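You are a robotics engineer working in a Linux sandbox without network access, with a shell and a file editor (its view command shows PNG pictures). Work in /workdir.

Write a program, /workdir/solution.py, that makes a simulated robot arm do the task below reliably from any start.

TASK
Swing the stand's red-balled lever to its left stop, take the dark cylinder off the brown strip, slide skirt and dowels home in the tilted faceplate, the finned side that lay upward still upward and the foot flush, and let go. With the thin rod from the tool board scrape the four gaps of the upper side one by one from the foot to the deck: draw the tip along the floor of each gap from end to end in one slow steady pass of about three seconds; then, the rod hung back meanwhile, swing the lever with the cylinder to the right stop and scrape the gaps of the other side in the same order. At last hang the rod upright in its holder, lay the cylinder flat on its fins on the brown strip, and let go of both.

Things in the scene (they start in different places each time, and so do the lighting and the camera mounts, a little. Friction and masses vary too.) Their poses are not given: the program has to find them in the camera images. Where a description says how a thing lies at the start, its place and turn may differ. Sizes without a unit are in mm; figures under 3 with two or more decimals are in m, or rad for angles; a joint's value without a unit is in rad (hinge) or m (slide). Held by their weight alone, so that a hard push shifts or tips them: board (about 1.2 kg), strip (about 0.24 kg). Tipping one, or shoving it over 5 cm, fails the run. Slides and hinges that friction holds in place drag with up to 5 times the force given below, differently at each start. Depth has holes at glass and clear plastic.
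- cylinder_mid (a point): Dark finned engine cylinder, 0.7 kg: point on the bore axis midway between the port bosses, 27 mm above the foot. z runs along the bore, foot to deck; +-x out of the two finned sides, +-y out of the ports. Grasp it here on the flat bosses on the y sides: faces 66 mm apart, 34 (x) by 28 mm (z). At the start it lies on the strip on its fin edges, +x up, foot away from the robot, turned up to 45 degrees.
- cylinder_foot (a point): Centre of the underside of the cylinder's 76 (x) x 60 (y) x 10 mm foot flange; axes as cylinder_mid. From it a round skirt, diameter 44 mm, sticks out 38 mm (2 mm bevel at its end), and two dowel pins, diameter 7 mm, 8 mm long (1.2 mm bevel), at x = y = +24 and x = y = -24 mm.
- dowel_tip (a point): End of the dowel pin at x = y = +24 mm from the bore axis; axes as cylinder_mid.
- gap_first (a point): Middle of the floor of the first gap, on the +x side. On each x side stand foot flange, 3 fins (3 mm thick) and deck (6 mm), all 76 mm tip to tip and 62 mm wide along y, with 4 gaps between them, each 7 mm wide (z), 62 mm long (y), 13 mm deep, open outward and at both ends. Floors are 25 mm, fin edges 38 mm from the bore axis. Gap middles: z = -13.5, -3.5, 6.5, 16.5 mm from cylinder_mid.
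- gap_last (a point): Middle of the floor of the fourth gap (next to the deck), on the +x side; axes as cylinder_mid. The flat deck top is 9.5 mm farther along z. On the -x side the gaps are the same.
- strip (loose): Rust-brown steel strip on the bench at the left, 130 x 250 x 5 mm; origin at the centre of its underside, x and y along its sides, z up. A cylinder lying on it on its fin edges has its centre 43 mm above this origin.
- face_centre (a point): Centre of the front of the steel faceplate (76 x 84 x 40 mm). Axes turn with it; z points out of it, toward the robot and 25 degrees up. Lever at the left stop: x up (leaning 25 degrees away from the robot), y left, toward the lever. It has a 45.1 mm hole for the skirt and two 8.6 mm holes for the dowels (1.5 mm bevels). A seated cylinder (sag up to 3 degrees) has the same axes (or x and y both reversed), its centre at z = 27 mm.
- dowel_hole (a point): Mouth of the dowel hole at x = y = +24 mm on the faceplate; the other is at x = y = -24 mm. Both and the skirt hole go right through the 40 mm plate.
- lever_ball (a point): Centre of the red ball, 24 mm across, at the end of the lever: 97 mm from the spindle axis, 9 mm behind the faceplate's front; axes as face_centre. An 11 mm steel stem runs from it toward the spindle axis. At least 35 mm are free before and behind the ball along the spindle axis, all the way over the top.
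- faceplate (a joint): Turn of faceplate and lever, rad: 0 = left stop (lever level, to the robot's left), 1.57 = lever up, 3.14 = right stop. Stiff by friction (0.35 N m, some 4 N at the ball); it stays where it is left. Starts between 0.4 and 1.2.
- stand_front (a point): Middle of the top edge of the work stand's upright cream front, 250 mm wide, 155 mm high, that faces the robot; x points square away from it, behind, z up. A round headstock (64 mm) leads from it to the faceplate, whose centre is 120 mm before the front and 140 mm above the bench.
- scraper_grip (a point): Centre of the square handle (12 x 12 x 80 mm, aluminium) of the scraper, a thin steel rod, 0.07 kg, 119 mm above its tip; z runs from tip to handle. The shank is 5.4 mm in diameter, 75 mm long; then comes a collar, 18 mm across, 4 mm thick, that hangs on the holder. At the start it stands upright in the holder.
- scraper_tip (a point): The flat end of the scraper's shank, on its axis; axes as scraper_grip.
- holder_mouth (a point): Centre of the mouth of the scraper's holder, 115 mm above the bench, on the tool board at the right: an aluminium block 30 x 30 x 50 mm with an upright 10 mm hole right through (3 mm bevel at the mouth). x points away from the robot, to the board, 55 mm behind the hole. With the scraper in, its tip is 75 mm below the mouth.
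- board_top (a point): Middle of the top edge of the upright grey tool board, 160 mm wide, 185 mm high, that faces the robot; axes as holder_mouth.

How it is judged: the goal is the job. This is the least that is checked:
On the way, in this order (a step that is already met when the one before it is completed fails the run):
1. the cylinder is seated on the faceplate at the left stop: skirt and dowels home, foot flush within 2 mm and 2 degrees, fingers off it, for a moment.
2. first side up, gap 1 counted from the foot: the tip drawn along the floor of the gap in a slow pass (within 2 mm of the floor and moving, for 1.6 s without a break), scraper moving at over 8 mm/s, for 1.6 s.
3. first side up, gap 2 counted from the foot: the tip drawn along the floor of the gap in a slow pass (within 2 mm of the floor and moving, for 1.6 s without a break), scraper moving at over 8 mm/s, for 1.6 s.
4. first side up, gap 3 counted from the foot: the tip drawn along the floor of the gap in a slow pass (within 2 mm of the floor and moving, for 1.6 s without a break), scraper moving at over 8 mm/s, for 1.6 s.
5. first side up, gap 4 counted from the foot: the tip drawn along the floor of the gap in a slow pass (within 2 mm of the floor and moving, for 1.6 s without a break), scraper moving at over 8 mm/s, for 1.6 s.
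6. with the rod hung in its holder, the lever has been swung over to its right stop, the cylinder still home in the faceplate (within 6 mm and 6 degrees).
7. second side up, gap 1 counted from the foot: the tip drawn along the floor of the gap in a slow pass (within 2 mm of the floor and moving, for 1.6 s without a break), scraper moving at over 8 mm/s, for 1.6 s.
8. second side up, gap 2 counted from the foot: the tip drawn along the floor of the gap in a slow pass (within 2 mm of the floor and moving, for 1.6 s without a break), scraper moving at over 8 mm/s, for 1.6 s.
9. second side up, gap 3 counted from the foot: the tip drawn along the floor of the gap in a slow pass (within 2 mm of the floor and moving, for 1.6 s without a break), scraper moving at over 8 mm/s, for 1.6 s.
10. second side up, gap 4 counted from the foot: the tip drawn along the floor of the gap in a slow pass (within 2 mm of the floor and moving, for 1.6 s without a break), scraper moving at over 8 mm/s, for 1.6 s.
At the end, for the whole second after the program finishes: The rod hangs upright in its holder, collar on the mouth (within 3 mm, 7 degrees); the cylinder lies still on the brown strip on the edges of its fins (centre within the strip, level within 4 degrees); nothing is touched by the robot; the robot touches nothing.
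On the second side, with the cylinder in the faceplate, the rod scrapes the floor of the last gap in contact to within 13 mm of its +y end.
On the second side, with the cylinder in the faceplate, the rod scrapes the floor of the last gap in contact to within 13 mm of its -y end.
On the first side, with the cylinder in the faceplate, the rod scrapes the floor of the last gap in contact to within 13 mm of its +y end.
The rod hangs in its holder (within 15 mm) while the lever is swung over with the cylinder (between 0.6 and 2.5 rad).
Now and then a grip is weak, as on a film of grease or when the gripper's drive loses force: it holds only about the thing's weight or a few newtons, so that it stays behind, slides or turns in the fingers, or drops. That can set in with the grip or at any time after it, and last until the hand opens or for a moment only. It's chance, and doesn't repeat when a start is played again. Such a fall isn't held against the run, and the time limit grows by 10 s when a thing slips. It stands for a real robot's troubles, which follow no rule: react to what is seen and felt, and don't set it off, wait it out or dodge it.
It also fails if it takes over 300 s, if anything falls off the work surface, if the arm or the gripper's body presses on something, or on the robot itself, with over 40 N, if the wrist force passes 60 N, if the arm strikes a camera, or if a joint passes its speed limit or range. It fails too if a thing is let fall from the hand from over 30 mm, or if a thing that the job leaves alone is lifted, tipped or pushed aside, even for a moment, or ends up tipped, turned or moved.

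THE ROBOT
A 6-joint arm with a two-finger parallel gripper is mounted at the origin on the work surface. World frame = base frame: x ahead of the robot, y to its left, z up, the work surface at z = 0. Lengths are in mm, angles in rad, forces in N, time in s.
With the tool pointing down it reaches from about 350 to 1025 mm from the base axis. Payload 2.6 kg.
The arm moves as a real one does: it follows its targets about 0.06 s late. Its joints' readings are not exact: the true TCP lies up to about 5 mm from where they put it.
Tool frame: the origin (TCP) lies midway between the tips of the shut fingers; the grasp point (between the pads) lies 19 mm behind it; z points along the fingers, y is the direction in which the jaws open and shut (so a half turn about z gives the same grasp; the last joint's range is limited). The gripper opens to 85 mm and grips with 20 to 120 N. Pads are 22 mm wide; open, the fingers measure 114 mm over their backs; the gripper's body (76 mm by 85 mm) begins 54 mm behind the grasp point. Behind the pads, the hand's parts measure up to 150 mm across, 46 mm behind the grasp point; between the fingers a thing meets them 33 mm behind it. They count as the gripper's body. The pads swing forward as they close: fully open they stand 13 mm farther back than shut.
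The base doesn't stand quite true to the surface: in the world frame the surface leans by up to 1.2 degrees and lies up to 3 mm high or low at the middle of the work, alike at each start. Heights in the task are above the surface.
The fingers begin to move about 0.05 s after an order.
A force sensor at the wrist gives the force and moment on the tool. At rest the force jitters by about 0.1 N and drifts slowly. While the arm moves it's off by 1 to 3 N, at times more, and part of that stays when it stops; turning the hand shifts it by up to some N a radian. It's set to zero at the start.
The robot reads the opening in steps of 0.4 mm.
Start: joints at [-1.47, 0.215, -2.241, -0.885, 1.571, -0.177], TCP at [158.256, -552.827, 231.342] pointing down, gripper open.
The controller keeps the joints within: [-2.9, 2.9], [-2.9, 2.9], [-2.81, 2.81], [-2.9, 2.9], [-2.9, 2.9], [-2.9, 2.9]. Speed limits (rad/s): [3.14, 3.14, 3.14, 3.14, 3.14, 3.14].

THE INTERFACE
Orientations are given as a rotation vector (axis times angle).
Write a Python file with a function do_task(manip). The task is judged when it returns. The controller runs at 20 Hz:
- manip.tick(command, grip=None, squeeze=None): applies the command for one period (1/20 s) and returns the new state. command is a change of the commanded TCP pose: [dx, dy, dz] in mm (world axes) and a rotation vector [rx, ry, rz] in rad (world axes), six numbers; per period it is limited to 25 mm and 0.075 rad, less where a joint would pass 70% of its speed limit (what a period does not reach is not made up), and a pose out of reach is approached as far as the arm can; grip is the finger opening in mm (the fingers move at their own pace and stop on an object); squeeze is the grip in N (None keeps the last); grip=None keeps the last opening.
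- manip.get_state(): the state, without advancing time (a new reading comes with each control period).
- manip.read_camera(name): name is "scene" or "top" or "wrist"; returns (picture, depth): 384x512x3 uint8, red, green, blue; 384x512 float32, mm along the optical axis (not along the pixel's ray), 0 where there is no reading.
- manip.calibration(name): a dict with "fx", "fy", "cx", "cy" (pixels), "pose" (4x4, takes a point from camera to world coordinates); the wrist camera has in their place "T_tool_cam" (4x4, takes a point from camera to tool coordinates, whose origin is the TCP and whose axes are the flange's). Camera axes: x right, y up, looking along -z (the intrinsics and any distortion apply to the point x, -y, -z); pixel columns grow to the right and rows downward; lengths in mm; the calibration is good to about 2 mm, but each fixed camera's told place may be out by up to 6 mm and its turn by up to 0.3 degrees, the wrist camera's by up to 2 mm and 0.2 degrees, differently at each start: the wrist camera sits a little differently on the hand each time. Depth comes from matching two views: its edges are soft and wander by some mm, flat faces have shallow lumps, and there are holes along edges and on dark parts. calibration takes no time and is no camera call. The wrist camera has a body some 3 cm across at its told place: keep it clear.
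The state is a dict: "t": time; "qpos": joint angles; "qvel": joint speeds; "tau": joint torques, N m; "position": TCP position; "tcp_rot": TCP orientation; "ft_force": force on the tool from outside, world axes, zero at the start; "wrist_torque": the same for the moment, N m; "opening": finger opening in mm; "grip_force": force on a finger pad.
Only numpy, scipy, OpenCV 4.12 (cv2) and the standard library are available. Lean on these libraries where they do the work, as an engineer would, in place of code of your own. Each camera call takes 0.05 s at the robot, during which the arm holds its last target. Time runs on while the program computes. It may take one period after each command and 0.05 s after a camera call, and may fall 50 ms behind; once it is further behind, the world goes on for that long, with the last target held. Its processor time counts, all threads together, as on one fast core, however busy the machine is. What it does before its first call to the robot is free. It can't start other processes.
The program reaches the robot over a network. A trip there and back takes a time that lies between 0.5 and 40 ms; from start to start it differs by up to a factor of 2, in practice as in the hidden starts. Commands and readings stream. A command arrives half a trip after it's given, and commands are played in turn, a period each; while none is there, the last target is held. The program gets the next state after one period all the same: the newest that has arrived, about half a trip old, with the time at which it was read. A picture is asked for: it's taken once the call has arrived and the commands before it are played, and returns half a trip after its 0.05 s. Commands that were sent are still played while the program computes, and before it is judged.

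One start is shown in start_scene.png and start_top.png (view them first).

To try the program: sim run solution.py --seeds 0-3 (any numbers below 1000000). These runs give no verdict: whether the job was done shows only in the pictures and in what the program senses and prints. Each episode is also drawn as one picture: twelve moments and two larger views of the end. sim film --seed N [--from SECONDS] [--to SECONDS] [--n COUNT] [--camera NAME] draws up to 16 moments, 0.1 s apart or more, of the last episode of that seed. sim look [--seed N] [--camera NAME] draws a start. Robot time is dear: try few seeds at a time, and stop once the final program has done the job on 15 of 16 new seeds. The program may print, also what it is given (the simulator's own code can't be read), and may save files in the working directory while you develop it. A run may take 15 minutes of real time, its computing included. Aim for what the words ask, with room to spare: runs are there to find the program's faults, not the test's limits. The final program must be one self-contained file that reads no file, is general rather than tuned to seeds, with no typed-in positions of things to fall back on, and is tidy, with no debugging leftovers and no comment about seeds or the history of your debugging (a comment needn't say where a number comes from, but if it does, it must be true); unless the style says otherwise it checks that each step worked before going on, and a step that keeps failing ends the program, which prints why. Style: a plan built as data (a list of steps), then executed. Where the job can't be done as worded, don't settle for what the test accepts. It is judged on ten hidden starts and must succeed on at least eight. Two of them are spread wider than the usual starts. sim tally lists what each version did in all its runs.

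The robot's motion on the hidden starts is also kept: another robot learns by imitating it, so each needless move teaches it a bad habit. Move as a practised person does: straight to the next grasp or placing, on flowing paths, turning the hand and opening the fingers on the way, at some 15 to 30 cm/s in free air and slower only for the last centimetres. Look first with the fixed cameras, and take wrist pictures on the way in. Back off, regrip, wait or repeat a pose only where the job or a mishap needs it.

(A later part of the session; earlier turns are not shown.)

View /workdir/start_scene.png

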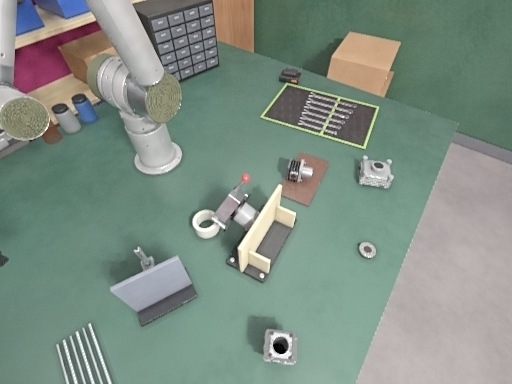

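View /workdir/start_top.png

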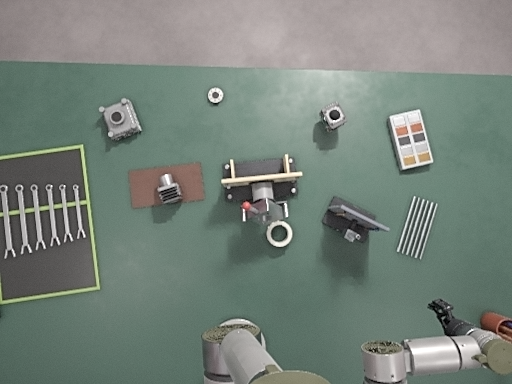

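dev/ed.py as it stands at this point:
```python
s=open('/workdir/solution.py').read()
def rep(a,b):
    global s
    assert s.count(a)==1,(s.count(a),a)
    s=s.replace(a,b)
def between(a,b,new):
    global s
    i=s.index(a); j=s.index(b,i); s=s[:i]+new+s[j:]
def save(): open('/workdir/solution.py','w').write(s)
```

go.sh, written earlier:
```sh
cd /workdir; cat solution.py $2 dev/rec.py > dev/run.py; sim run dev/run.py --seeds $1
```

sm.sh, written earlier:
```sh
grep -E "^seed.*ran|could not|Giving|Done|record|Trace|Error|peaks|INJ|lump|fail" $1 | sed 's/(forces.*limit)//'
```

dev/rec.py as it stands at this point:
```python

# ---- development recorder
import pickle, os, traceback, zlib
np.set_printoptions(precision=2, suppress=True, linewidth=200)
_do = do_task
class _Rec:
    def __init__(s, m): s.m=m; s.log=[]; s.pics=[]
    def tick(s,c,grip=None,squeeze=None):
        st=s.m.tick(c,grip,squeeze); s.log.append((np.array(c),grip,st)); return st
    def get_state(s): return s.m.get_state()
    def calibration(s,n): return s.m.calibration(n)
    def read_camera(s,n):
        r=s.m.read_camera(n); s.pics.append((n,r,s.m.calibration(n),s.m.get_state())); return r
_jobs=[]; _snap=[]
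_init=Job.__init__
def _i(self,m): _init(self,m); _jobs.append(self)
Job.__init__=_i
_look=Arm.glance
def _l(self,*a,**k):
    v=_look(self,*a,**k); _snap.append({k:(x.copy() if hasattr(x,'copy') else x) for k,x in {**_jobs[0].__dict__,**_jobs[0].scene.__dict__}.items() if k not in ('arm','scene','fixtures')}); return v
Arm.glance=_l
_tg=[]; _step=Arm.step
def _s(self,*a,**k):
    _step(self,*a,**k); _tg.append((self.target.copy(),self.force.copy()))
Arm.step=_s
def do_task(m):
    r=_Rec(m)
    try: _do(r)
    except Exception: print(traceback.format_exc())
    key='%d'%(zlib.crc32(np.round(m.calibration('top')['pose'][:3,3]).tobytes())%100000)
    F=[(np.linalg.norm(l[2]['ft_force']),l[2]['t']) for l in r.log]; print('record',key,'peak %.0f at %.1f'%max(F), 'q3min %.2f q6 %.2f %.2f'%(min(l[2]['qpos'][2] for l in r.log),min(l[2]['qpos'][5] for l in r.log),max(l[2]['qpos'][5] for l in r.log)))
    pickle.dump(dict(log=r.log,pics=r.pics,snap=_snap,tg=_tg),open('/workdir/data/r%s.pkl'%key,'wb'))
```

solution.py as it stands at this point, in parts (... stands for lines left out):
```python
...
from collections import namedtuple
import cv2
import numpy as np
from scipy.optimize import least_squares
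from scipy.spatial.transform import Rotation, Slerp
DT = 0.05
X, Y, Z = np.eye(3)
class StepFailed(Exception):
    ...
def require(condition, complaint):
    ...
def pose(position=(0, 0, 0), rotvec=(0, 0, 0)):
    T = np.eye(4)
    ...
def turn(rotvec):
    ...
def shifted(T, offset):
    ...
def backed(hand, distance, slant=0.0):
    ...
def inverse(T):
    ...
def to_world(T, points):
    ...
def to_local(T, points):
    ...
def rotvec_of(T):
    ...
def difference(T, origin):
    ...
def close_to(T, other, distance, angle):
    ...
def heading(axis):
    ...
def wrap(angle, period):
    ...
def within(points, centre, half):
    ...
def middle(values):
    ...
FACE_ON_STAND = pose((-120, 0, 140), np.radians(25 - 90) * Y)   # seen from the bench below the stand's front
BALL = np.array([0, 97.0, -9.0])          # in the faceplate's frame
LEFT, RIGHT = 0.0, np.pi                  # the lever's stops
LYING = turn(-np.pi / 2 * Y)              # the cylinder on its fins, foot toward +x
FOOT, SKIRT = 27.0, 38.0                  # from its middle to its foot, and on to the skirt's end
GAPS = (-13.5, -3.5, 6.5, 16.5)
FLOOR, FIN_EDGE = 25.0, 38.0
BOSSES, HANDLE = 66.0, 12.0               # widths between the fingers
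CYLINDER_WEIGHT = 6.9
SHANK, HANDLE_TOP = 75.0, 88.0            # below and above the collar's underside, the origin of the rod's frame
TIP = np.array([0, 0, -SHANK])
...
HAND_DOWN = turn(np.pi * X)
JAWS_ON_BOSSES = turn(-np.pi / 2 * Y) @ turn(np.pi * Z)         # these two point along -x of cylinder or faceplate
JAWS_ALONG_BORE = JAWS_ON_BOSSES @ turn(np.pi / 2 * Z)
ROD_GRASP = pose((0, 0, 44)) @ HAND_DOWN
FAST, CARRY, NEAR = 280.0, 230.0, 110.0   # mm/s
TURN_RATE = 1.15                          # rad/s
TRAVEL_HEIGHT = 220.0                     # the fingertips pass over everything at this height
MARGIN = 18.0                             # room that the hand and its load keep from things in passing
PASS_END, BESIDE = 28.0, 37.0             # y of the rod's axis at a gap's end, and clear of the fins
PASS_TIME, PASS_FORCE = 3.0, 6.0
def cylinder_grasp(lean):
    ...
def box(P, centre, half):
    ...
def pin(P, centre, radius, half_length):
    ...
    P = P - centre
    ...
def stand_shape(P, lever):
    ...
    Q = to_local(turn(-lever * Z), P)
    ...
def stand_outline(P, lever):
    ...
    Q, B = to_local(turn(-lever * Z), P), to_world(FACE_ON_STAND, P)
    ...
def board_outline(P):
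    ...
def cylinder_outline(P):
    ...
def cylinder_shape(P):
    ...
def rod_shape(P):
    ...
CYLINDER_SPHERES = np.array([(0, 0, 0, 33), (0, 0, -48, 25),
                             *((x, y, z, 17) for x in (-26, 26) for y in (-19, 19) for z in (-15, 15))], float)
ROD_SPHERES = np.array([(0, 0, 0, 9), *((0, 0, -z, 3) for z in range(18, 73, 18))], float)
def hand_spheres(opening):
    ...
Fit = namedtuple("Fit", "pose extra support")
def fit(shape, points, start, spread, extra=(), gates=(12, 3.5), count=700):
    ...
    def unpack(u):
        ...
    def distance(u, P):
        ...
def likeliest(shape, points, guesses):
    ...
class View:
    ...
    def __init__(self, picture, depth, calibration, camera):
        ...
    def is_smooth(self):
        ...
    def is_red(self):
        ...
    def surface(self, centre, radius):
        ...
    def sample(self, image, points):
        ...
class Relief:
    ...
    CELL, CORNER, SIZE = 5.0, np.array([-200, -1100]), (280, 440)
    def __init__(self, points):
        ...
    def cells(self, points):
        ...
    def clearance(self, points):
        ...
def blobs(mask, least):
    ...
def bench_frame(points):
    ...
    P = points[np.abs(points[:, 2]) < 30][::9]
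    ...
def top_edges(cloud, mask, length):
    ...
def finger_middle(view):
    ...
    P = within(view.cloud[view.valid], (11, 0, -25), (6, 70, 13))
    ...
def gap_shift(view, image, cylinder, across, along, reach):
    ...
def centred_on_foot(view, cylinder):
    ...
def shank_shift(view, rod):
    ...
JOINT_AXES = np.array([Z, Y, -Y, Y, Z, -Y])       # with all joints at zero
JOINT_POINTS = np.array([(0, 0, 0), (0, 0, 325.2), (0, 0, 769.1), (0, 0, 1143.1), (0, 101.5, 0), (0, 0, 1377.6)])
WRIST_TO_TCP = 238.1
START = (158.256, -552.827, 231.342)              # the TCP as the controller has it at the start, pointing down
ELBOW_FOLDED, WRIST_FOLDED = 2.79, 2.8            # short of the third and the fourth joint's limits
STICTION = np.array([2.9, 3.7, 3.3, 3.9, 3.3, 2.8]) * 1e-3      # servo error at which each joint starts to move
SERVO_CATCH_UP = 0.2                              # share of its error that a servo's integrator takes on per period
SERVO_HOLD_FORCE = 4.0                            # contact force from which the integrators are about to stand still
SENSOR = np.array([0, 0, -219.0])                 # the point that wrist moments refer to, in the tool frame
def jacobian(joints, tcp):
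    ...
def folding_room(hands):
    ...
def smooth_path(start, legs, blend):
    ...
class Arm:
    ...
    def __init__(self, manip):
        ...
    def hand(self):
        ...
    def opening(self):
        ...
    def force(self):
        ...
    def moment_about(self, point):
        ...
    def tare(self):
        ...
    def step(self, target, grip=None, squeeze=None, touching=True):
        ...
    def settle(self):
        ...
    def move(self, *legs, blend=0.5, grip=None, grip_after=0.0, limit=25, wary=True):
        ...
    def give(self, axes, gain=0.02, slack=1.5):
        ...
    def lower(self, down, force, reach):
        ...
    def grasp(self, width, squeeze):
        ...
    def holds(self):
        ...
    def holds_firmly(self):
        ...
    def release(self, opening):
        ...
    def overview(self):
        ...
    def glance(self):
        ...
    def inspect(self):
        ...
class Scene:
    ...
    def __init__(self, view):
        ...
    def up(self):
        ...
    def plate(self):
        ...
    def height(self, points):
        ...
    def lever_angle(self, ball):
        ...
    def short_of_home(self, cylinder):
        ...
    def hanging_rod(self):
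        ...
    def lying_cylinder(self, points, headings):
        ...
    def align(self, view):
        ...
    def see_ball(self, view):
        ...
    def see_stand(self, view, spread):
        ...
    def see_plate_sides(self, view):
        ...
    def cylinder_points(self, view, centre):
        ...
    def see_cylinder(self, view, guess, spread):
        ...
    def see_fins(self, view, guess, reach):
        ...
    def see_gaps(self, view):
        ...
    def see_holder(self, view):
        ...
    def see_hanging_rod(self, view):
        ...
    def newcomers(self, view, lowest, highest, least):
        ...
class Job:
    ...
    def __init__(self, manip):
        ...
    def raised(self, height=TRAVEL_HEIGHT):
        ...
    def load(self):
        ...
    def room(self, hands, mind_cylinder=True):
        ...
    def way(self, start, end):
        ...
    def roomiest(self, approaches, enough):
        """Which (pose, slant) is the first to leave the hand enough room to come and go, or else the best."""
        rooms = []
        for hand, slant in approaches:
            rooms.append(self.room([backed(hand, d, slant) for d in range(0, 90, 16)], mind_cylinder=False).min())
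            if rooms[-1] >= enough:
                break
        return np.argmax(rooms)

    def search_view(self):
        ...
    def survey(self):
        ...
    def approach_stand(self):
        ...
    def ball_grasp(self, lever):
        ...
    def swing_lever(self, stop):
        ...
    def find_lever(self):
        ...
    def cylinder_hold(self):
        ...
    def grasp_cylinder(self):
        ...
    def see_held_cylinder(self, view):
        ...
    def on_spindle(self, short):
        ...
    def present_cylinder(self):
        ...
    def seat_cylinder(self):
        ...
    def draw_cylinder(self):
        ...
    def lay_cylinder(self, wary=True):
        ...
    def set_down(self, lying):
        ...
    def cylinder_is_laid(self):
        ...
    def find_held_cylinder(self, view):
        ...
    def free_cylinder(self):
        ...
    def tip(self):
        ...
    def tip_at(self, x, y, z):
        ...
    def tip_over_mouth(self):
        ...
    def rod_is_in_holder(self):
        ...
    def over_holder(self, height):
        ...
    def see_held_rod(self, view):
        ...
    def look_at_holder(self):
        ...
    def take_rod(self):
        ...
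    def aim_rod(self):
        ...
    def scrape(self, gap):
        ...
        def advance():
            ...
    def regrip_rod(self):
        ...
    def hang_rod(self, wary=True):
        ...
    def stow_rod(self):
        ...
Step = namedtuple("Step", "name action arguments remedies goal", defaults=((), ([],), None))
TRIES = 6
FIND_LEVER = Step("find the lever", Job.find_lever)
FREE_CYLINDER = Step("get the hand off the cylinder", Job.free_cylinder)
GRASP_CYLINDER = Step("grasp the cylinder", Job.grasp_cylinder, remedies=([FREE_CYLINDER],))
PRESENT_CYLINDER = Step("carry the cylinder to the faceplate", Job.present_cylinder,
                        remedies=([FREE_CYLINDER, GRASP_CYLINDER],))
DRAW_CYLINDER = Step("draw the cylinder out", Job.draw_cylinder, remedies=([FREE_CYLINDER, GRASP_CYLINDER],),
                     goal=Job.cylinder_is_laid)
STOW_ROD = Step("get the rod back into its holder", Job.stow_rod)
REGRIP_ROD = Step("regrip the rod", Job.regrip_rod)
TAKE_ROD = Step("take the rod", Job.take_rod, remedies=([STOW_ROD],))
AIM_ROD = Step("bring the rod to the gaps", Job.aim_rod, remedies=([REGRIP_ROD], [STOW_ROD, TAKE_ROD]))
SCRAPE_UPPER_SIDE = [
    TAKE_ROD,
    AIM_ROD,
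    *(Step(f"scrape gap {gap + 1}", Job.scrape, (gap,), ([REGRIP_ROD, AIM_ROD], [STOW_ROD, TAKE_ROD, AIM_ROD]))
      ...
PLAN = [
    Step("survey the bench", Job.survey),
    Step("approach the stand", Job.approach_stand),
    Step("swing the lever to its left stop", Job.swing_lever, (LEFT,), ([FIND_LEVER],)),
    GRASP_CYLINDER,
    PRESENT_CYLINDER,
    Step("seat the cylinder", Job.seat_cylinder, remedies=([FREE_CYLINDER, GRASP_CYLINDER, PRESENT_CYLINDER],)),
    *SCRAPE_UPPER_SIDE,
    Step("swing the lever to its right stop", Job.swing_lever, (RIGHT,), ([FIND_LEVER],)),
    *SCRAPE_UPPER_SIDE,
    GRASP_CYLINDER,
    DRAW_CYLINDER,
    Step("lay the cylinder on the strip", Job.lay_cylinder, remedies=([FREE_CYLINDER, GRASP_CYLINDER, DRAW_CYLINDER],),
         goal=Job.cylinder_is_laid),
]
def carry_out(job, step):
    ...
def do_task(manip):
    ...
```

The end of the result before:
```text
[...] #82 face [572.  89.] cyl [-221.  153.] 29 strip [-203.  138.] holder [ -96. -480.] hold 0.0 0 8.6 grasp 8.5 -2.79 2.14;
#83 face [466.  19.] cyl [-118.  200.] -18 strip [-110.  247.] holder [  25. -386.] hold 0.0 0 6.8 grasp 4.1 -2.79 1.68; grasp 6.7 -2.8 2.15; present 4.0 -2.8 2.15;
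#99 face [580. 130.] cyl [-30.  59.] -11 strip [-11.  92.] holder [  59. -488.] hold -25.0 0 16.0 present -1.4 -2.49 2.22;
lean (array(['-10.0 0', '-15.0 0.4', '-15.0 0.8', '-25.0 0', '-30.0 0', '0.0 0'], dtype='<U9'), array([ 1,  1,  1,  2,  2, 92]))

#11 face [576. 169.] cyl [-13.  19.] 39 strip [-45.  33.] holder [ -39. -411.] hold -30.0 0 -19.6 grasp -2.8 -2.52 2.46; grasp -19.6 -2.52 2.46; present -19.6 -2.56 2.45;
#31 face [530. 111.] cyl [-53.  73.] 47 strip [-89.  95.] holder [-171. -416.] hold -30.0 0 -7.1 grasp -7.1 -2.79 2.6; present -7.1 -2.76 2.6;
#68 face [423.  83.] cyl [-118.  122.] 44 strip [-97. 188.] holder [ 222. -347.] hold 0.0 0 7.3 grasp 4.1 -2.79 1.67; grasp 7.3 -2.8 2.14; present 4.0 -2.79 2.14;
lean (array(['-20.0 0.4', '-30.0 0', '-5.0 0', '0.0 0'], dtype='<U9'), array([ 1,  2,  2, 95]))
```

```bash
cd /workdir/dev && python3 - <<'E'
from ed import *
rep('''        return np.argmax(rooms)
''','''        require(max(rooms) > -10, "there is no room for the hand")
        return np.argmax(rooms)
''')
save()
E
sed -i 's/except Exception: print/except BaseException: print/' rec.py; bash go.sh 536,553,512,508 > out.txt 2>&1; bash sm.sh out.txt; grep -E "^seed|way|hold |cyl |seated|home" out.txt
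```

```text
seed 536: ran (97.83 s, 1.93 s of it while the program computed)
  peaks : {'wrist_N': 28.27, 'joint_speed': 0.58}
    Done after 96.3 s.
    record 18141 peak 30 at 7.5 q3min -2.60 q6 -0.18 1.68
seed 553: ran (96.22 s, 1.57 s of it while the program computed)
  peaks : {'wrist_N': 29.4, 'joint_speed': 0.56}
    Done after 94.7 s.
    record 77673 peak 31 at 54.7 q3min -2.60 q6 -0.18 1.66
seed 512: ran (106.22 s, 2.52 s of it while the program computed)
  peaks : {'wrist_N': 18.34, 'joint_speed': 0.7}
    17.1 s, could not seat the cylinder: the cylinder does not go in
    Done after 104.7 s.
    record 81882 peak 19 at 30.4 q3min -2.57 q6 -0.18 1.99
seed 508: ran (98.98 s, 1.82 s of it while the program computed)
  peaks : {'wrist_N': 21.69, 'joint_speed': 0.53}
    Done after 97.5 s.
    record 41741 peak 23 at 92.5 q3min -2.66 q6 -0.18 1.89
seed 536: ran (97.83 s, 1.93 s of it while the program computed)
    way 1 16.2 [34.16 44.12]
    cyl [ 0.06 -3.95  1.53] [1.22 0.   0.  ] 4939
    hold -10.0 0 16.8
    way 88 0.0 [19.83  4.  ]
    cyl [ 0.07  0.72 -0.76] [-0.36  0.3   0.06] 16507
    seated [-0.51  0.43  1.  ] [2.09 0.25 8.31]
    home? 0.56
    way 1 18.1 [40.8  45.34]
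    way 30 1.6 [35.22 14.63]
    way 22 0.3 [21.23 35.  ]
    way 14 3.4 [38.84 33.24]
    way 1 24.9 [53.35 45.34]
    way 30 1.3 [35.55 14.63]
    way 22 1.0 [22.32 35.  ]
    way 1 16.2 [38.89 41.92]
    hold 0.0 0 16.8
    way 57 3.0 [ 9.17 26.81]
    cyl [-0.96  0.29  0.31] [-0.12  0.41  0.06] 18439
    cyl [-0.8   0.29 -0.85] [ 0.17  0.33 -0.66] 6861
seed 553: ran (96.22 s, 1.57 s of it while the program computed)
    way 1 14.4 [33.32 32.38]
    cyl [-0.22 -8.44  7.22] [ 3.25 -0.   -0.  ] 6972
    hold 0.0 0 13.7
    way 36 1.7 [25.53  4.  ]
    cyl [ 0.24  0.31 -0.38] [-0.06  0.3   0.31] 18512
    seated [0.04 1.   2.  ] [ 2.68  0.39 11.59]
    home? 0.99
    way 1 26.9 [46.66 45.41]
    way 36 3.0 [35.17 15.34]
    way 27 4.0 [22.32 35.  ]
    way 7 0.2 [38.57 33.16]
    way 1 27.1 [54.22 45.41]
    way 36 3.0 [35.53 15.34]
    way 19 1.0 [23.39 35.  ]
    way 1 20.4 [38.44 41.92]
    hold 0.0 0 17.9
    way 33 2.7 [10.14 68.37]
    cyl [-1.06  0.46  0.28] [-0.15  0.29  0.14] 19012
    cyl [-1.38  0.34 -0.95] [-0.03  0.06  0.27] 6887
seed 512: ran (106.22 s, 2.52 s of it while the program computed)
    way 2 2.6 [32.61 44.12]
    cyl [ 0.72 -1.24  5.  ] [ 1.35 -0.    0.  ] 6356
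    hold -5.0 0 14.7
    way 12 0.8 [20.27  4.  ]
    cyl [ 0.64  0.31 -0.76] [-0.18  0.24  0.2 ] 18038
    cyl [6.89 0.5  0.23] [-0.19  5.29  0.1 ] 18046
    way 29 3.0 [10.81 51.73]
    cyl [-0.   -0.16  0.06] [-0.07  0.11  0.04] 18234
    cyl [-0.33  1.7  -0.19] [0.31 0.27 0.1 ] 6518
    cyl [ 0.18 -0.25 -0.44] [-0.24  0.   -0.  ] 7442
    hold 0.0 0 32.1
    way 28 3.0 [45.66  4.  ]
    cyl [1.56 0.37 0.22] [-0.1   0.76  0.12] 18541
    seated [ 0.73  0.75 34.  ] [ 2.62  2.33 10.87]
    home? 0.61
    way 1 26.1 [44.64 45.  ]
    way 22 0.7 [36.92 15.23]
    way 20 3.7 [21.73 35.  ]
    way 1 7.0 [38.01 33.13]
    way 1 21.1 [53.63 45.  ]
    way 23 0.9 [37.13 15.23]
    way 20 3.2 [21.41 35.  ]
    way 1 19.4 [38.02 41.92]
    hold 0.0 0 17.6
    way 33 2.4 [ 9.79 44.13]
    cyl [0.74 0.2  1.1 ] [-0.01  1.14  0.03] 18377
    cyl [-0.17  2.09 -1.29] [-0.18  0.05  0.67] 6985
seed 508: ran (98.98 s, 1.82 s of it while the program computed)
    way 1 14.1 [32.04 41.92]
    cyl [ 0.14 -6.19  4.31] [2.66 0.   0.  ] 7151
    hold 0.0 0 55.8
    way 1 3.0 [56.05  4.  ]
    cyl [ 0.62  0.62 -1.3 ] [-0.19  0.48  0.14] 19366
    seated [-0.42  0.92  0.  ] [ 7.05 -0.72 12.68]
    home? 0.99
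    way 1 25.0 [44.19 45.05]
    way 40 3.0 [35.28 15.07]
    way 24 1.6 [22.01 35.  ]
    way 1 0.9 [37.75 33.13]
    way 1 26.4 [51.38 45.05]
    way 41 3.0 [35.66 15.07]
    way 23 2.9 [23.29 35.  ]
    way 1 19.8 [37.77 41.92]
    hold 0.0 0 17.7
    way 6 1.8 [ 9.98 87.41]
    cyl [-1.23  0.53  0.51] [-0.05  0.64  0.03] 19466
    cyl [-0.74  0.41 -0.81] [0.01 0.16 0.25] 6914
seed 508 drawn, picture: /workdir/pics/film_77_508.png
seed 512 drawn, picture: /workdir/pics/film_77_512.png
seed 536 drawn, picture: /workdir/pics/film_77_536.png
seed 553 drawn, picture: /workdir/pics/film_77_553.png
```

```bash
cd /workdir/dev && awk '/^seed 512: /,/take the rod/' out.txt; cat > t9.py <<'E'
import sys,pickle; sys.path.insert(0,'..')
from solution import *
np.set_printoptions(precision=2,suppress=True,linewidth=200)
d=pickle.load(open(f'../data/r{sys.argv[1]}.pkl','rb')); a,b=map(float,sys.argv[2:4])
W=[p for p in d['pics'] if p[0]=='wrist']
s=[s for p,s in zip(W,d['snap']) if p[3]['t']>a][0]; F=s['face']; held=s['held']
m0=None
for (c,g,st),(T,f) in list(zip(d['log'],d['tg']))[::int(sys.argv[4])]:
    if a<st['t']<b:
        H=pose(st['position'],st['tcp_rot']); C=inverse(F)@H@held; m0=st['wrist_torque'] if m0 is None else m0
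        M=1000*(st['wrist_torque']-m0)+np.cross(to_world(H,SENSOR)-to_world(H@held,-65*Z),f)
        print('%.2f'%st['t'],'skirt',to_world(C,-65*Z),'tgt',to_world(inverse(F)@T@held,-65*Z),'rot',np.degrees(rotvec_of(C)),'F',f@F[:3,:3],'M',(M@F[:3,:3]).round(),st['opening'].__round__(1))
E
python3 t9.py 81882 13.4 17.2 2
```

```text
seed 512: ran (106.22 s, 2.52 s of it while the program computed)
  peaks (forces smoothed over 0.04 s; joint_speed as a share of its limit): {'wrist_N': 18.34, 'joint_speed': 0.7}
  printed:
    0.0 survey the bench
    0.0 approach the stand
    stand [-3.56  2.04 -0.44] [31.92] 27896
    4.0 swing the lever to its left stop
    lever [-5.2  14.97  8.01  0.05]
    7.6 grasp the cylinder
    way 2 2.6 [32.61 44.12]
    cyl [ 0.72 -1.24  5.  ] [ 1.35 -0.    0.  ] 6356
    hold -5.0 0 14.7
    12.1 carry the cylinder to the faceplate
    way 12 0.8 [20.27  4.  ]
    cyl [ 0.64  0.31 -0.76] [-0.18  0.24  0.2 ] 18038
    stand [ 1.15  0.1  -0.75] [-0.33] 26177
    sides -0.08
    14.5 seat the cylinder
    17.1 s, could not seat the cylinder: the cylinder does not go in
    17.1 get the hand off the cylinder
    cyl [6.89 0.5  0.23] [-0.19  5.29  0.1 ] 18046
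    way 29 3.0 [10.81 51.73]
    cyl [-0.   -0.16  0.06] [-0.07  0.11  0.04] 18234
    cyl [-0.33  1.7  -0.19] [0.31 0.27 0.1 ] 6518
    21.6 grasp the cylinder
    cyl [ 0.18 -0.25 -0.44] [-0.24  0.   -0.  ] 7442
    hold 0.0 0 32.1
    24.4 carry the cylinder to the faceplate
    way 28 3.0 [45.66  4.  ]
    cyl [1.56 0.37 0.22] [-0.1   0.76  0.12] 18541
    stand [-0.15  0.   -0.1 ] [-0.3] 30874
    sides -0.11
    27.0 seat the cylinder
    seated [ 0.73  0.75 34.  ] [ 2.62  2.33 10.87]
    fins 1.1 0.64 [-0.06  2.61  0.08] [ 0.    0.36 -0.04]
    home? 0.61
    30.6 take the rod
13.47 skirt [-3.53  1.64 14.19] tgt [ 0. -0. 12.] rot [-0.03 -0.29  0.12] F [-0.87  0.03 -0.3 ] M [-3. -9.  7.] 63.9
13.57 skirt [-1.96  1.64 13.35] tgt [ 0. -0. 12.] rot [-0.02 -0.41  0.1 ] F [-0.63  0.58 -0.8 ] M [-56.  94. 114.] 63.9
13.68 skirt [-0.63  1.4  12.57] tgt [ 0. -0. 12.] rot [-0.03 -0.51  0.09] F [-0.18  0.26 -0.58] M [-32.  83.  53.] 63.9
14.12 skirt [-0.64  0.73 11.38] tgt [ 0.02 -0.   11.75] rot [-0.09 -0.46  0.06] F [-0.13 -0.1   0.01] M [ -1. -27. -16.] 63.9
14.22 skirt [-3.91  0.84  9.98] tgt [ 0.26 -0.03  8.77] rot [-0.07 -0.13  0.06] F [-0.58  0.57 -0.87] M [-38. -10. -12.] 63.9
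14.32 skirt [-4.84  0.98  7.38] tgt [ 0.64 -0.07  3.95] rot [ 0.02 -0.09  0.08] F [-0.99 -0.23  1.34] M [  27. -270. -125.] 63.9
14.42 skirt [-0.96  0.95  1.55] tgt [ 0.78 -0.09  2.1 ] rot [ 0.09 -0.58  0.05] F [ 1.11 -0.36 -0.82] M [ 16.  68. -51.] 63.9
14.52 skirt [-1.56  1.1   0.88] tgt [ 0.79 -0.09  1.11] rot [ 0.13 -0.52  0.06] F [-0.58 -0.27  0.14] M [ 20. -61. -60.] 63.9
14.62 skirt [-1.37  1.26  0.47] tgt [ 0.79 -0.09 -0.62] rot [ 0.15 -0.51  0.05] F [ 2.41 -0.76  9.41] M [ 86.  46. -93.] 63.9
14.72 skirt [-2.88  1.52  0.37] tgt [ 0.95 -0.26 -0.62] rot [ 0.19 -0.33  0.04] F [ 1.62 -0.04 15.11] M [ 52. -30. -45.] 63.9
14.82 skirt [-2.81  1.52  0.37] tgt [ 1.03 -0.46 -0.62] rot [ 0.2  -0.32  0.04] F [ 0.5   0.45 11.7 ] M [17. 75. -3.] 63.9
14.92 skirt [-2.82  1.52  0.39] tgt [ 1.25 -0.55 -0.64] rot [ 0.2  -0.3   0.04] F [-0.09  0.59  9.2 ] M [ 20.  -2. -28.] 63.9
15.02 skirt [-2.77  1.52  0.37] tgt [ 1.36 -0.76 -0.75] rot [ 0.22 -0.28  0.05] F [-0.67  0.45  8.53] M [ 10.  20. -38.] 63.9
15.12 skirt [-2.71  1.49  0.35] tgt [ 1.53 -0.91 -0.81] rot [ 0.24 -0.27  0.02] F [-0.9   1.35  9.16] M [ 10. -45. -23.] 63.9
15.22 skirt [-2.7   1.43  0.34] tgt [ 1.54 -0.98 -0.81] rot [ 0.25 -0.26  0.01] F [-0.63  1.83  9.58] M [-8.  2. 21.] 63.9
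15.32 skirt [-2.69  1.43  0.33] tgt [ 1.75 -1.05 -0.81] rot [ 0.25 -0.26  0.01] F [-0.85  1.65  9.83] M [  1. -32. -20.] 63.9
15.42 skirt [-2.69  1.39  0.34] tgt [ 1.52 -1.13 -0.81] rot [ 0.25 -0.24  0.01] F [-0.71  1.52  9.44] M [ -1. -11. -13.] 63.9
15.52 skirt [-2.69  1.38  0.34] tgt [ 1.75 -1.22 -0.81] rot [ 0.25 -0.25  0.01] F [-0.27  1.6   9.64] M [-9. 18.  3.] 63.9
15.62 skirt [-2.65  1.37  0.31] tgt [ 1.78 -1.28 -0.81] rot [ 0.24 -0.24 -0.  ] F [-0.52  1.46 10.8 ] M [ 43. -17. -77.] 63.9
15.72 skirt [-2.64  1.36  0.3 ] tgt [ 1.76 -1.52 -0.81] rot [ 0.27 -0.24 -0.01] F [-0.77  2.04 11.02] M [ -2. -84. -25.] 63.9
15.82 skirt [-2.67  1.2   0.33] tgt [ 1.53 -1.56 -0.81] rot [ 0.27 -0.24 -0.02] F [-0.29  2.39 10.55] M [-50.  -5.  20.] 63.9
15.92 skirt [-2.72  1.06  0.34] tgt [ 1.5  -1.34 -0.81] rot [ 0.26 -0.24 -0.01] F [ 0.06  1.91 10.05] M [-52. -20.  17.] 63.9
16.02 skirt [-2.76  1.15  0.38] tgt [ 1.41 -1.31 -0.81] rot [ 0.25 -0.25  0.1 ] F [-0.63 -1.15  7.3 ] M [-29.  28. -37.] 63.9
16.12 skirt [-2.83  1.14  0.37] tgt [ 1.63 -1.3  -0.98] rot [ 0.24 -0.25  0.09] F [ 1.62 -1.27 12.22] M [ -1.  -1. -49.] 63.9
16.22 skirt [-2.71  1.15  0.31] tgt [ 1.84 -1.4  -0.98] rot [ 0.24 -0.24  0.09] F [ 0.72 -1.18 13.05] M [ 9. 23. -0.] 63.9
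16.32 skirt [-2.63  0.97  0.29] tgt [ 2.06 -1.49 -0.98] rot [ 0.21 -0.22 -0.05] F [-0.71  2.51 10.33] M [  2.  34. -25.] 63.9
16.42 skirt [-2.51  0.6   0.29] tgt [ 2.29 -1.45 -0.98] rot [ 0.21 -0.21 -0.01] F [-0.27  1.01 10.42] M [-40.  74. -44.] 63.9
16.52 skirt [-2.47  0.61  0.28] tgt [ 2.51 -1.36 -0.98] rot [ 0.21 -0.19 -0.01] F [-1.26  1.42 10.04] M [-64.  11.  30.] 63.9
16.62 skirt [-2.41  0.64  0.26] tgt [ 2.59 -1.14 -0.98] rot [ 0.21 -0.17  0.03] F [-1.5   0.12  9.16] M [-27.  69. -31.] 63.9
16.72 skirt [-2.21  0.89  0.27] tgt [ 2.75 -1.   -0.98] rot [ 0.19 -0.19  0.07] F [-1.35 -0.63  9.48] M [49. 50. 13.] 63.9
16.82 skirt [-2.23  0.89  0.27] tgt [ 2.9  -1.18 -0.98] rot [ 0.19 -0.17  0.07] F [-1.45 -0.69  8.96] M [42. 93. -6.] 63.9
16.92 skirt [-2.23  0.76  0.24] tgt [ 3.12 -1.28 -0.99] rot [ 0.17 -0.14 -0.05] F [-0.57  2.18 11.21] M [ 62.  76. -69.] 63.9
17.02 skirt [-2.05  0.53  0.24] tgt [ 3.34 -1.34 -0.99] rot [ 0.19 -0.14 -0.01] F [-1.56  1.12  9.31] M [ -6.  53. -42.] 63.9
17.12 skirt [-1.75  0.36  0.23] tgt [ 3.55 -1.26 -0.99] rot [ 0.17 -0.15  0.01] F [-2.21  0.25  9.22] M [ -3. -53. -62.] 63.9
```

```bash
cd /workdir/dev && python3 t9.py 81882 26.3 30.3 2 | cut -c1-125; cat > t10.py <<'E'
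import sys,pickle; sys.path.insert(0,'..')
from solution import *
np.set_printoptions(precision=1,suppress=True,linewidth=200)
d=pickle.load(open(f'../data/r{sys.argv[1]}.pkl','rb')); a,b=map(float,sys.argv[2:4]); Tp=None
for (c,g,st),(T,f) in list(zip(d['log'],d['tg'])):
    if a<st['t']<b:
        J=jacobian(st['qpos'],st['position']); H=pose(st['position'],st['tcp_rot'])
        print('%.2f'%st['t'],'err',1e3*np.linalg.solve(J,difference(T,H)),'tmot',1e3*np.linalg.solve(J,difference(T,Tp)),'cmd',1e3*np.linalg.solve(J,c),'v',50*st['qvel'],difference(T,H)[:3])
    Tp=T
E
python3 t10.py 81882 13.2 14.8
```

```text
26.68 skirt [-1.51  1.03 11.29] tgt [-0.1  -0.04 10.78] rot [-0.08 -0.37  0.33] F [ 0.12 -0.23 -0.16] M [ 15.  42. -48.] 64.2
26.77 skirt [-0.94  1.09  9.22] tgt [-0.47 -0.2   6.27] rot [-0.04 -0.61  0.3 ] F [0.61 0.26 0.7 ] M [-18. -20.  44.] 64.2
26.88 skirt [-1.2   0.92  4.24] tgt [-0.78 -0.33  2.43] rot [-0.   -0.97  0.19] F [ 0.64 -0.26 -0.66] M [ 14. 133. -77.] 64.2
26.98 skirt [-2.96  0.54  1.33] tgt [-0.85 -0.36  1.66] rot [ 0.01 -1.02  0.14] F [-0.27 -0.43 -0.85] M [ 22. 106. -68.] 64.2
27.07 skirt [-2.71  0.72  0.73] tgt [-0.85 -0.36 -0.14] rot [ 0.03 -1.09  0.14] F [-0.31 -0.63 -0.15] M [  43.  119. -100.] 6
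27.18 skirt [-3.19  1.02  0.08] tgt [-0.73 -0.4  -1.04] rot [ 0.08 -0.98  0.14] F [ 3.57 -0.88 16.99] M [ 92. 343. -17.] 64.2
27.27 skirt [-3.84  1.13  0.1 ] tgt [-0.5  -0.42 -1.04] rot [ 0.07 -0.89  0.12] F [-0.56  0.26 10.54] M [-13. 280. -68.] 64.2
27.38 skirt [-3.86  1.08  0.15] tgt [-0.26 -0.4  -1.04] rot [ 0.07 -0.84  0.12] F [-0.85  0.14  8.24] M [  -1.  287. -113.] 6
27.48 skirt [-3.83  1.08  0.14] tgt [-0.02 -0.39 -1.13] rot [ 0.06 -0.82  0.12] F [-0.84  0.14  8.58] M [  -3.  213. -105.] 6
27.57 skirt [-3.7   1.04  0.12] tgt [ 0.22 -0.4  -1.17] rot [ 0.06 -0.8   0.13] F [-1.17  0.06  9.07] M [ -2. 195. -67.] 64.2
27.68 skirt [-3.65  1.03  0.12] tgt [ 0.46 -0.41 -1.22] rot [ 0.06 -0.79  0.13] F [-1.33 -0.2   9.14] M [ 13. 148. -92.] 64.2
27.77 skirt [-3.58  1.02  0.11] tgt [ 0.7  -0.43 -1.22] rot [ 0.06 -0.77  0.14] F [-1.37 -0.24  8.97] M [ 23. 198. -85.] 64.2
27.88 skirt [-3.49  1.    0.1 ] tgt [ 0.94 -0.47 -1.22] rot [ 0.06 -0.75  0.14] F [-1.37 -0.45  9.04] M [ 39. 168. -99.] 64.2
27.98 skirt [-3.42  1.    0.1 ] tgt [ 1.17 -0.51 -1.23] rot [ 0.06 -0.74  0.14] F [-1.62 -0.28  9.  ] M [ 33. 144. -58.] 64.2
28.07 skirt [-3.36  0.99  0.09] tgt [ 1.41 -0.56 -1.24] rot [ 0.06 -0.72  0.15] F [-1.73 -0.3   8.97] M [ 40. 124. -54.] 64.2
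28.18 skirt [-3.28  0.99  0.08] tgt [ 1.64 -0.63 -1.24] rot [ 0.06 -0.71  0.15] F [-1.68 -0.46  8.88] M [ 55. 150. -81.] 64.2
28.27 skirt [-3.2   1.    0.07] tgt [ 1.86 -0.71 -1.25] rot [ 0.09 -0.69  0.15] F [-1.67 -0.54  8.82] M [ 48. 170. -76.] 64.2
28.38 skirt [-3.04  0.95  0.07] tgt [ 2.09 -0.78 -1.28] rot [ 0.11 -0.69  0.19] F [-1.67  0.12  8.8 ] M [ 46. 109. -85.] 64.2
28.48 skirt [-2.47  0.82  0.03] tgt [ 2.31 -0.87 -1.3 ] rot [ 0.12 -0.73  0.22] F [-1.42 -0.43  8.75] M [115. 170. -97.] 64.2
28.57 skirt [-2.23  0.76  0.  ] tgt [ 2.52 -0.99 -1.37] rot [ 0.13 -0.73  0.2 ] F [-1.39  0.33  8.67] M [115. 187. -54.] 64.2
28.68 skirt [-2.05  0.67 -0.04] tgt [ 2.73 -1.11 -1.43] rot [ 0.14 -0.73  0.19] F [-1.78  0.2   8.71] M [ 142.  181. -106.] 6
28.77 skirt [-1.85  0.56 -0.1 ] tgt [ 2.93 -1.25 -1.47] rot [ 0.14 -0.73  0.19] F [-1.67  0.48  8.61] M [140. 182. -37.] 64.2
28.88 skirt [-0.05 -0.27 -1.34] tgt [ 2.95 -1.32 -2.05] rot [ 0.08 -0.92  0.23] F [-4.01  0.21 -1.44] M [ 53. 348. -17.] 64.2
28.98 skirt [-0.34 -0.37 -1.92] tgt [ 2.8  -1.32 -3.77] rot [ 0.08 -0.88  0.29] F [-3.89  0.95  0.31] M [-15. 137.  15.] 64.2
29.07 skirt [-0.08 -0.43 -3.39] tgt [ 2.61 -1.32 -5.51] rot [ 0.08 -0.92  0.3 ] F [-7.19  1.26  1.55] M [-17. -22.   5.] 64.2
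29.18 skirt [-0.01 -0.41 -5.5 ] tgt [ 2.25 -1.32 -9.25] rot [ 0.07 -0.96  0.29] F [-8.19  1.07  2.08] M [  2. -42. -49.] 64.2
29.27 skirt [-0.14 -0.47 -9.5 ] tgt [  1.86  -1.32 -12.83] rot [ 0.04 -1.    0.26] F [-7.44  1.36  1.59] M [ 11. -88. -65.] 6
29.38 skirt [ -0.16  -0.47 -13.47] tgt [  1.5   -1.31 -16.64] rot [ 0.08 -1.05  0.3 ] F [-7.6   1.68  1.43] M [ -8. -78. -34.
29.48 skirt [ -0.16  -0.5  -17.64] tgt [  1.15  -1.3  -20.44] rot [ 0.07 -1.1   0.3 ] F [-7.27  1.42  1.7 ] M [  24. -141. -1
29.57 skirt [ -0.17  -0.54 -21.78] tgt [  0.81  -1.29 -24.21] rot [ 0.06 -1.15  0.31] F [-6.48  2.59  1.27] M [-41. -33.  13.
29.68 skirt [ -0.2   -0.57 -25.82] tgt [  0.53  -1.23 -28.06] rot [ 0.08 -1.2   0.33] F [-6.03  2.33  1.27] M [ -1. -46. -92.
29.77 skirt [ -0.27  -0.68 -29.64] tgt [  0.28  -1.17 -29.86] rot [ 0.07 -1.23  0.34] F [-4.91  3.12  0.17] M [-40.  97.   2.
29.88 skirt [ -0.27  -0.69 -31.4 ] tgt [  0.08  -1.08 -31.71] rot [ 0.07 -1.26  0.37] F [-4.65  2.95  1.29] M [-32. -23.  16.
29.98 skirt [ -0.32  -0.71 -33.19] tgt [ -0.11  -0.99 -33.46] rot [ 0.06 -1.28  0.38] F [-4.4   2.61  0.88] M [-21.   8. -41.
30.07 skirt [ -0.37  -0.74 -35.  ] tgt [ -0.29  -0.92 -35.3 ] rot [ 0.06 -1.29  0.39] F [-4.29  2.85  0.76] M [-25.   4.   2.
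30.18 skirt [ -0.4   -0.75 -36.93] tgt [ -0.43  -0.84 -37.13] rot [ 0.05 -1.31  0.42] F [-3.19  2.59  0.36] M [-27.  98.   2.
13.22 err [-12.4  -0.   40.8  72.8  -0.1 -18.2] tmot [-4.3 -1.1 13.9 26.1 -0.6 -6.5] cmd [-4.3 -1.1 13.8 26.1 -3.9 -6.4] v [ -7.5  -0.9  23.4  43.5   0.  -10.5] [ 3.8 -6.2  4.6]
13.28 err [ -8.4   0.9  29.5  50.5  -0.4 -12.8] tmot [-2.1 -0.3  7.1 13.  -0.4 -3.2] cmd [-2.1 -0.3  7.  13.1  0.8 -3.3] v [-4.4  0.2 14.6 27.4 -2.3 -6.6] [ 2.9 -4.3  3.5]
13.32 err [-5.7  1.  21.8 34.5  1.4 -8.9] tmot [-0.8 -0.1  2.6  4.7 -0.1 -1.2] cmd [-0.8 -0.1  2.5  4.8  0.8 -1.2] v [-2.4  0.1  7.  15.  -0.3 -3.6] [ 2.8 -2.6  2.9]
13.38 err [-4.5  1.2 17.9 25.   1.2 -6.4] tmot [-0.1 -0.   0.5  0.9 -0.  -0.2] cmd [-0.1 -0.   0.5  0.9  0.7 -0.3] v [-0.4  0.   2.8  7.   0.2 -1.9] [ 3.2 -2.   2.8]
13.43 err [-4.5  1.2 16.2 20.6  0.9 -5.2] tmot [-0.  0.  0.  0.  0. -0.] cmd [ 0.   0.  -0.1  0.   0.6 -0. ] v [ 0.1  0.   1.1  2.4  0.  -0.7] [ 3.5 -2.1  2.7]
13.47 err [-4.4  1.2 15.2 19.2  1.  -4.7] tmot [-0.  0.  0.  0.  0. -0.] cmd [ 0.   0.  -0.  -0.   0.5 -0. ] v [-0.1 -0.   1.   0.7  0.  -0.3] [ 3.4 -2.   2.6]
13.53 err [-4.3  1.2 14.1 18.9  1.  -4.5] tmot [-0.  0.  0.  0.  0. -0.] cmd [ 0.   0.  -0.  -0.   0.4  0. ] v [-0.1 -0.1  1.3  0.2  0.  -0.2] [ 2.8 -2.   2.2]
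13.57 err [-4.1  1.3 12.7 18.6  1.  -4.3] tmot [-0.  0.  0.  0.  0. -0.] cmd [ 0.   0.  -0.  -0.   0.3  0. ] v [-0.3 -0.   1.3  0.2 -0.  -0.1] [ 2.  -1.9  1.6]
13.62 err [-3.8  1.3 11.4 18.4  1.  -4.2] tmot [-0.  0.  0.  0.  0. -0.] cmd [ 0.   0.  -0.  -0.   0.3  0. ] v [-0.3  0.   1.1  0.2 -0.  -0.1] [ 1.3 -1.7  1.2]
13.68 err [-3.5  1.3 10.5 18.2  1.  -4.1] tmot [-0.  0.  0.  0.  0. -0.] cmd [ 0.   0.  -0.  -0.   0.2  0. ] v [-0.3  0.   0.7  0.3 -0.  -0. ] [ 0.8 -1.5  0.9]
13.72 err [-3.2  1.3  9.8 17.9  1.  -4. ] tmot [-0.  0.  0.  0.  0. -0.] cmd [ 0.   0.  -0.  -0.   0.2  0. ] v [-0.2  0.   0.6  0.2  0.  -0.1] [ 0.5 -1.4  0.6]
14.12 err [-2.1 -0.9  8.3 17.2  0.9 -3.8] tmot [-0.   0.6  0.4 -0.3 -0.1 -0.1] cmd [-0.   8.   0.4 -4.4  0.1 -0.1] v [-0.   0.4  0.2 -0.1 -0.1  0. ] [ 0.  -0.8  1.2]
14.17 err [-2.5 -0.6  9.1 16.6  0.8 -4.2] tmot [-0.1  2.3  1.6 -1.1 -0.2 -0.5] cmd [-0.1  0.8  1.6 -4.  -0.1 -0.5] v [ 0.4  4.7  1.8 -0.8  0.4 -0.2] [ 0.6 -1.1  1.5]
14.22 err [-2.5 -2.2 11.  14.2 -0.2 -4.7] tmot [-0.2  4.6  3.3 -2.1 -0.5 -0.9] cmd [-0.2  3.4  3.2 -0.7 -0.4 -0.9] v [-0.9  5.7  0.   1.  -0.8 -0.5] [ 2.7 -1.3  3.3]
14.27 err [-2.  -0.4 15.1 11.1 -0.  -5.3] tmot [-0.2  5.9  4.2 -2.7 -0.6 -1.2] cmd [-0.2  5.   4.2 -1.6 -0.6 -1.2] v [ 0.1  3.1  1.7 -1.1  0.5 -0.9] [ 5.8 -1.1  4.4]
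14.32 err [-2.7  1.2 15.  12.1 -1.2 -5.2] tmot [-0.2  5.1  3.7 -2.3 -0.6 -1. ] cmd [-0.2  4.4  3.7 -1.5 -0.5 -1. ] v [ 0.4  4.1  5.4 -4.8  0.5 -1.2] [ 5.2 -1.8  3.4]
14.37 err [-2.4 -0.  11.6 15.2 -1.4 -4.7] tmot [-0.1  3.1  2.2 -1.4 -0.3 -0.6] cmd [-0.1  2.5  2.2 -0.7 -0.3 -0.6] v [-0.9  4.5  5.5 -3.6 -0.7 -0.9] [ 2.5 -1.6  2.3]
14.42 err [-1.8 -2.9  8.1 17.1 -1.3 -4.2] tmot [-0.   1.2  0.8 -0.5 -0.1 -0.2] cmd [-0.   0.7  0.8  0.  -0.1 -0.2] v [-0.3  3.3  3.  -1.2  0.  -0.6] [ 0.2 -1.2  2.2]
14.47 err [-1.8 -4.9  6.7 17.4 -1.4 -3.8] tmot [-0.   0.2  0.1 -0.1 -0.  -0. ] cmd [-0.  -0.2  0.1  0.4  0.  -0. ] v [ 0.1  1.1  0.4  0.3  0.2 -0.3] [-0.4 -1.2  2.6]
14.52 err [-2.  -3.1  8.7 16.6 -1.5 -3.7] tmot [-0.1  2.2  1.8 -0.4 -0.  -0.1] cmd [-0.1  1.9  1.7 -0.1 -0.  -0.1] v [ 0.1 -0.2 -0.4  0.4  0.  -0. ] [ 0.7 -1.4  2.5]
14.57 err [-2.2 -0.8 10.2 16.3 -1.5 -3.7] tmot [-0.1  2.1  1.7 -0.4 -0.  -0.1] cmd [-0.1  1.9  1.7 -0.1 -0.  -0.1] v [ 0.1  0.4  1.  -0.2  0.1 -0.1] [ 1.4 -1.5  2. ]
14.62 err [-2.3  0.3 10.7 15.2 -1.7 -3.6] tmot [-0.1  2.   1.6 -0.4 -0.  -0.1] cmd [-0.1  1.8  1.6 -0.2 -0.  -0.1] v [ 0.1  1.1  0.5  0.9  0.2 -0.3] [ 1.8 -1.6  1.8]
14.67 err [-2.8 -1.4 10.1 14.4 -1.8 -3.6] tmot [-0.2 -0.1  0.1  0.2 -0.1 -0.2] cmd [-0.2 -2.1  0.1  3.5 -0.  -0.2] v [ 0.3  1.7  0.6  0.9  0.4 -0.1] [ 2.1 -1.9  2.5]
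14.72 err [-2.9 -2.5 10.3 14.5 -2.3 -3.5] tmot [-0.1 -0.1  0.1  0.3 -0.  -0.1] cmd [-0.1 -2.2  0.1  4.3 -0.  -0.1] v [-0.1 -0.1 -0.1 -0.1  0.3 -0.3] [ 2.3 -2.1  3.1]
14.77 err [-3.2 -2.2  9.9 14.5 -2.1 -3.4] tmot [-0.2 -0.  -0.1 -0.1 -0.1 -0.2] cmd [-0.2 -0.6 -1.6 -0.9 -0.1 -0.2] v [ 0.1  0.   0.2  0.4 -0.2 -0. ] [ 2.1 -2.2  2.9]
```

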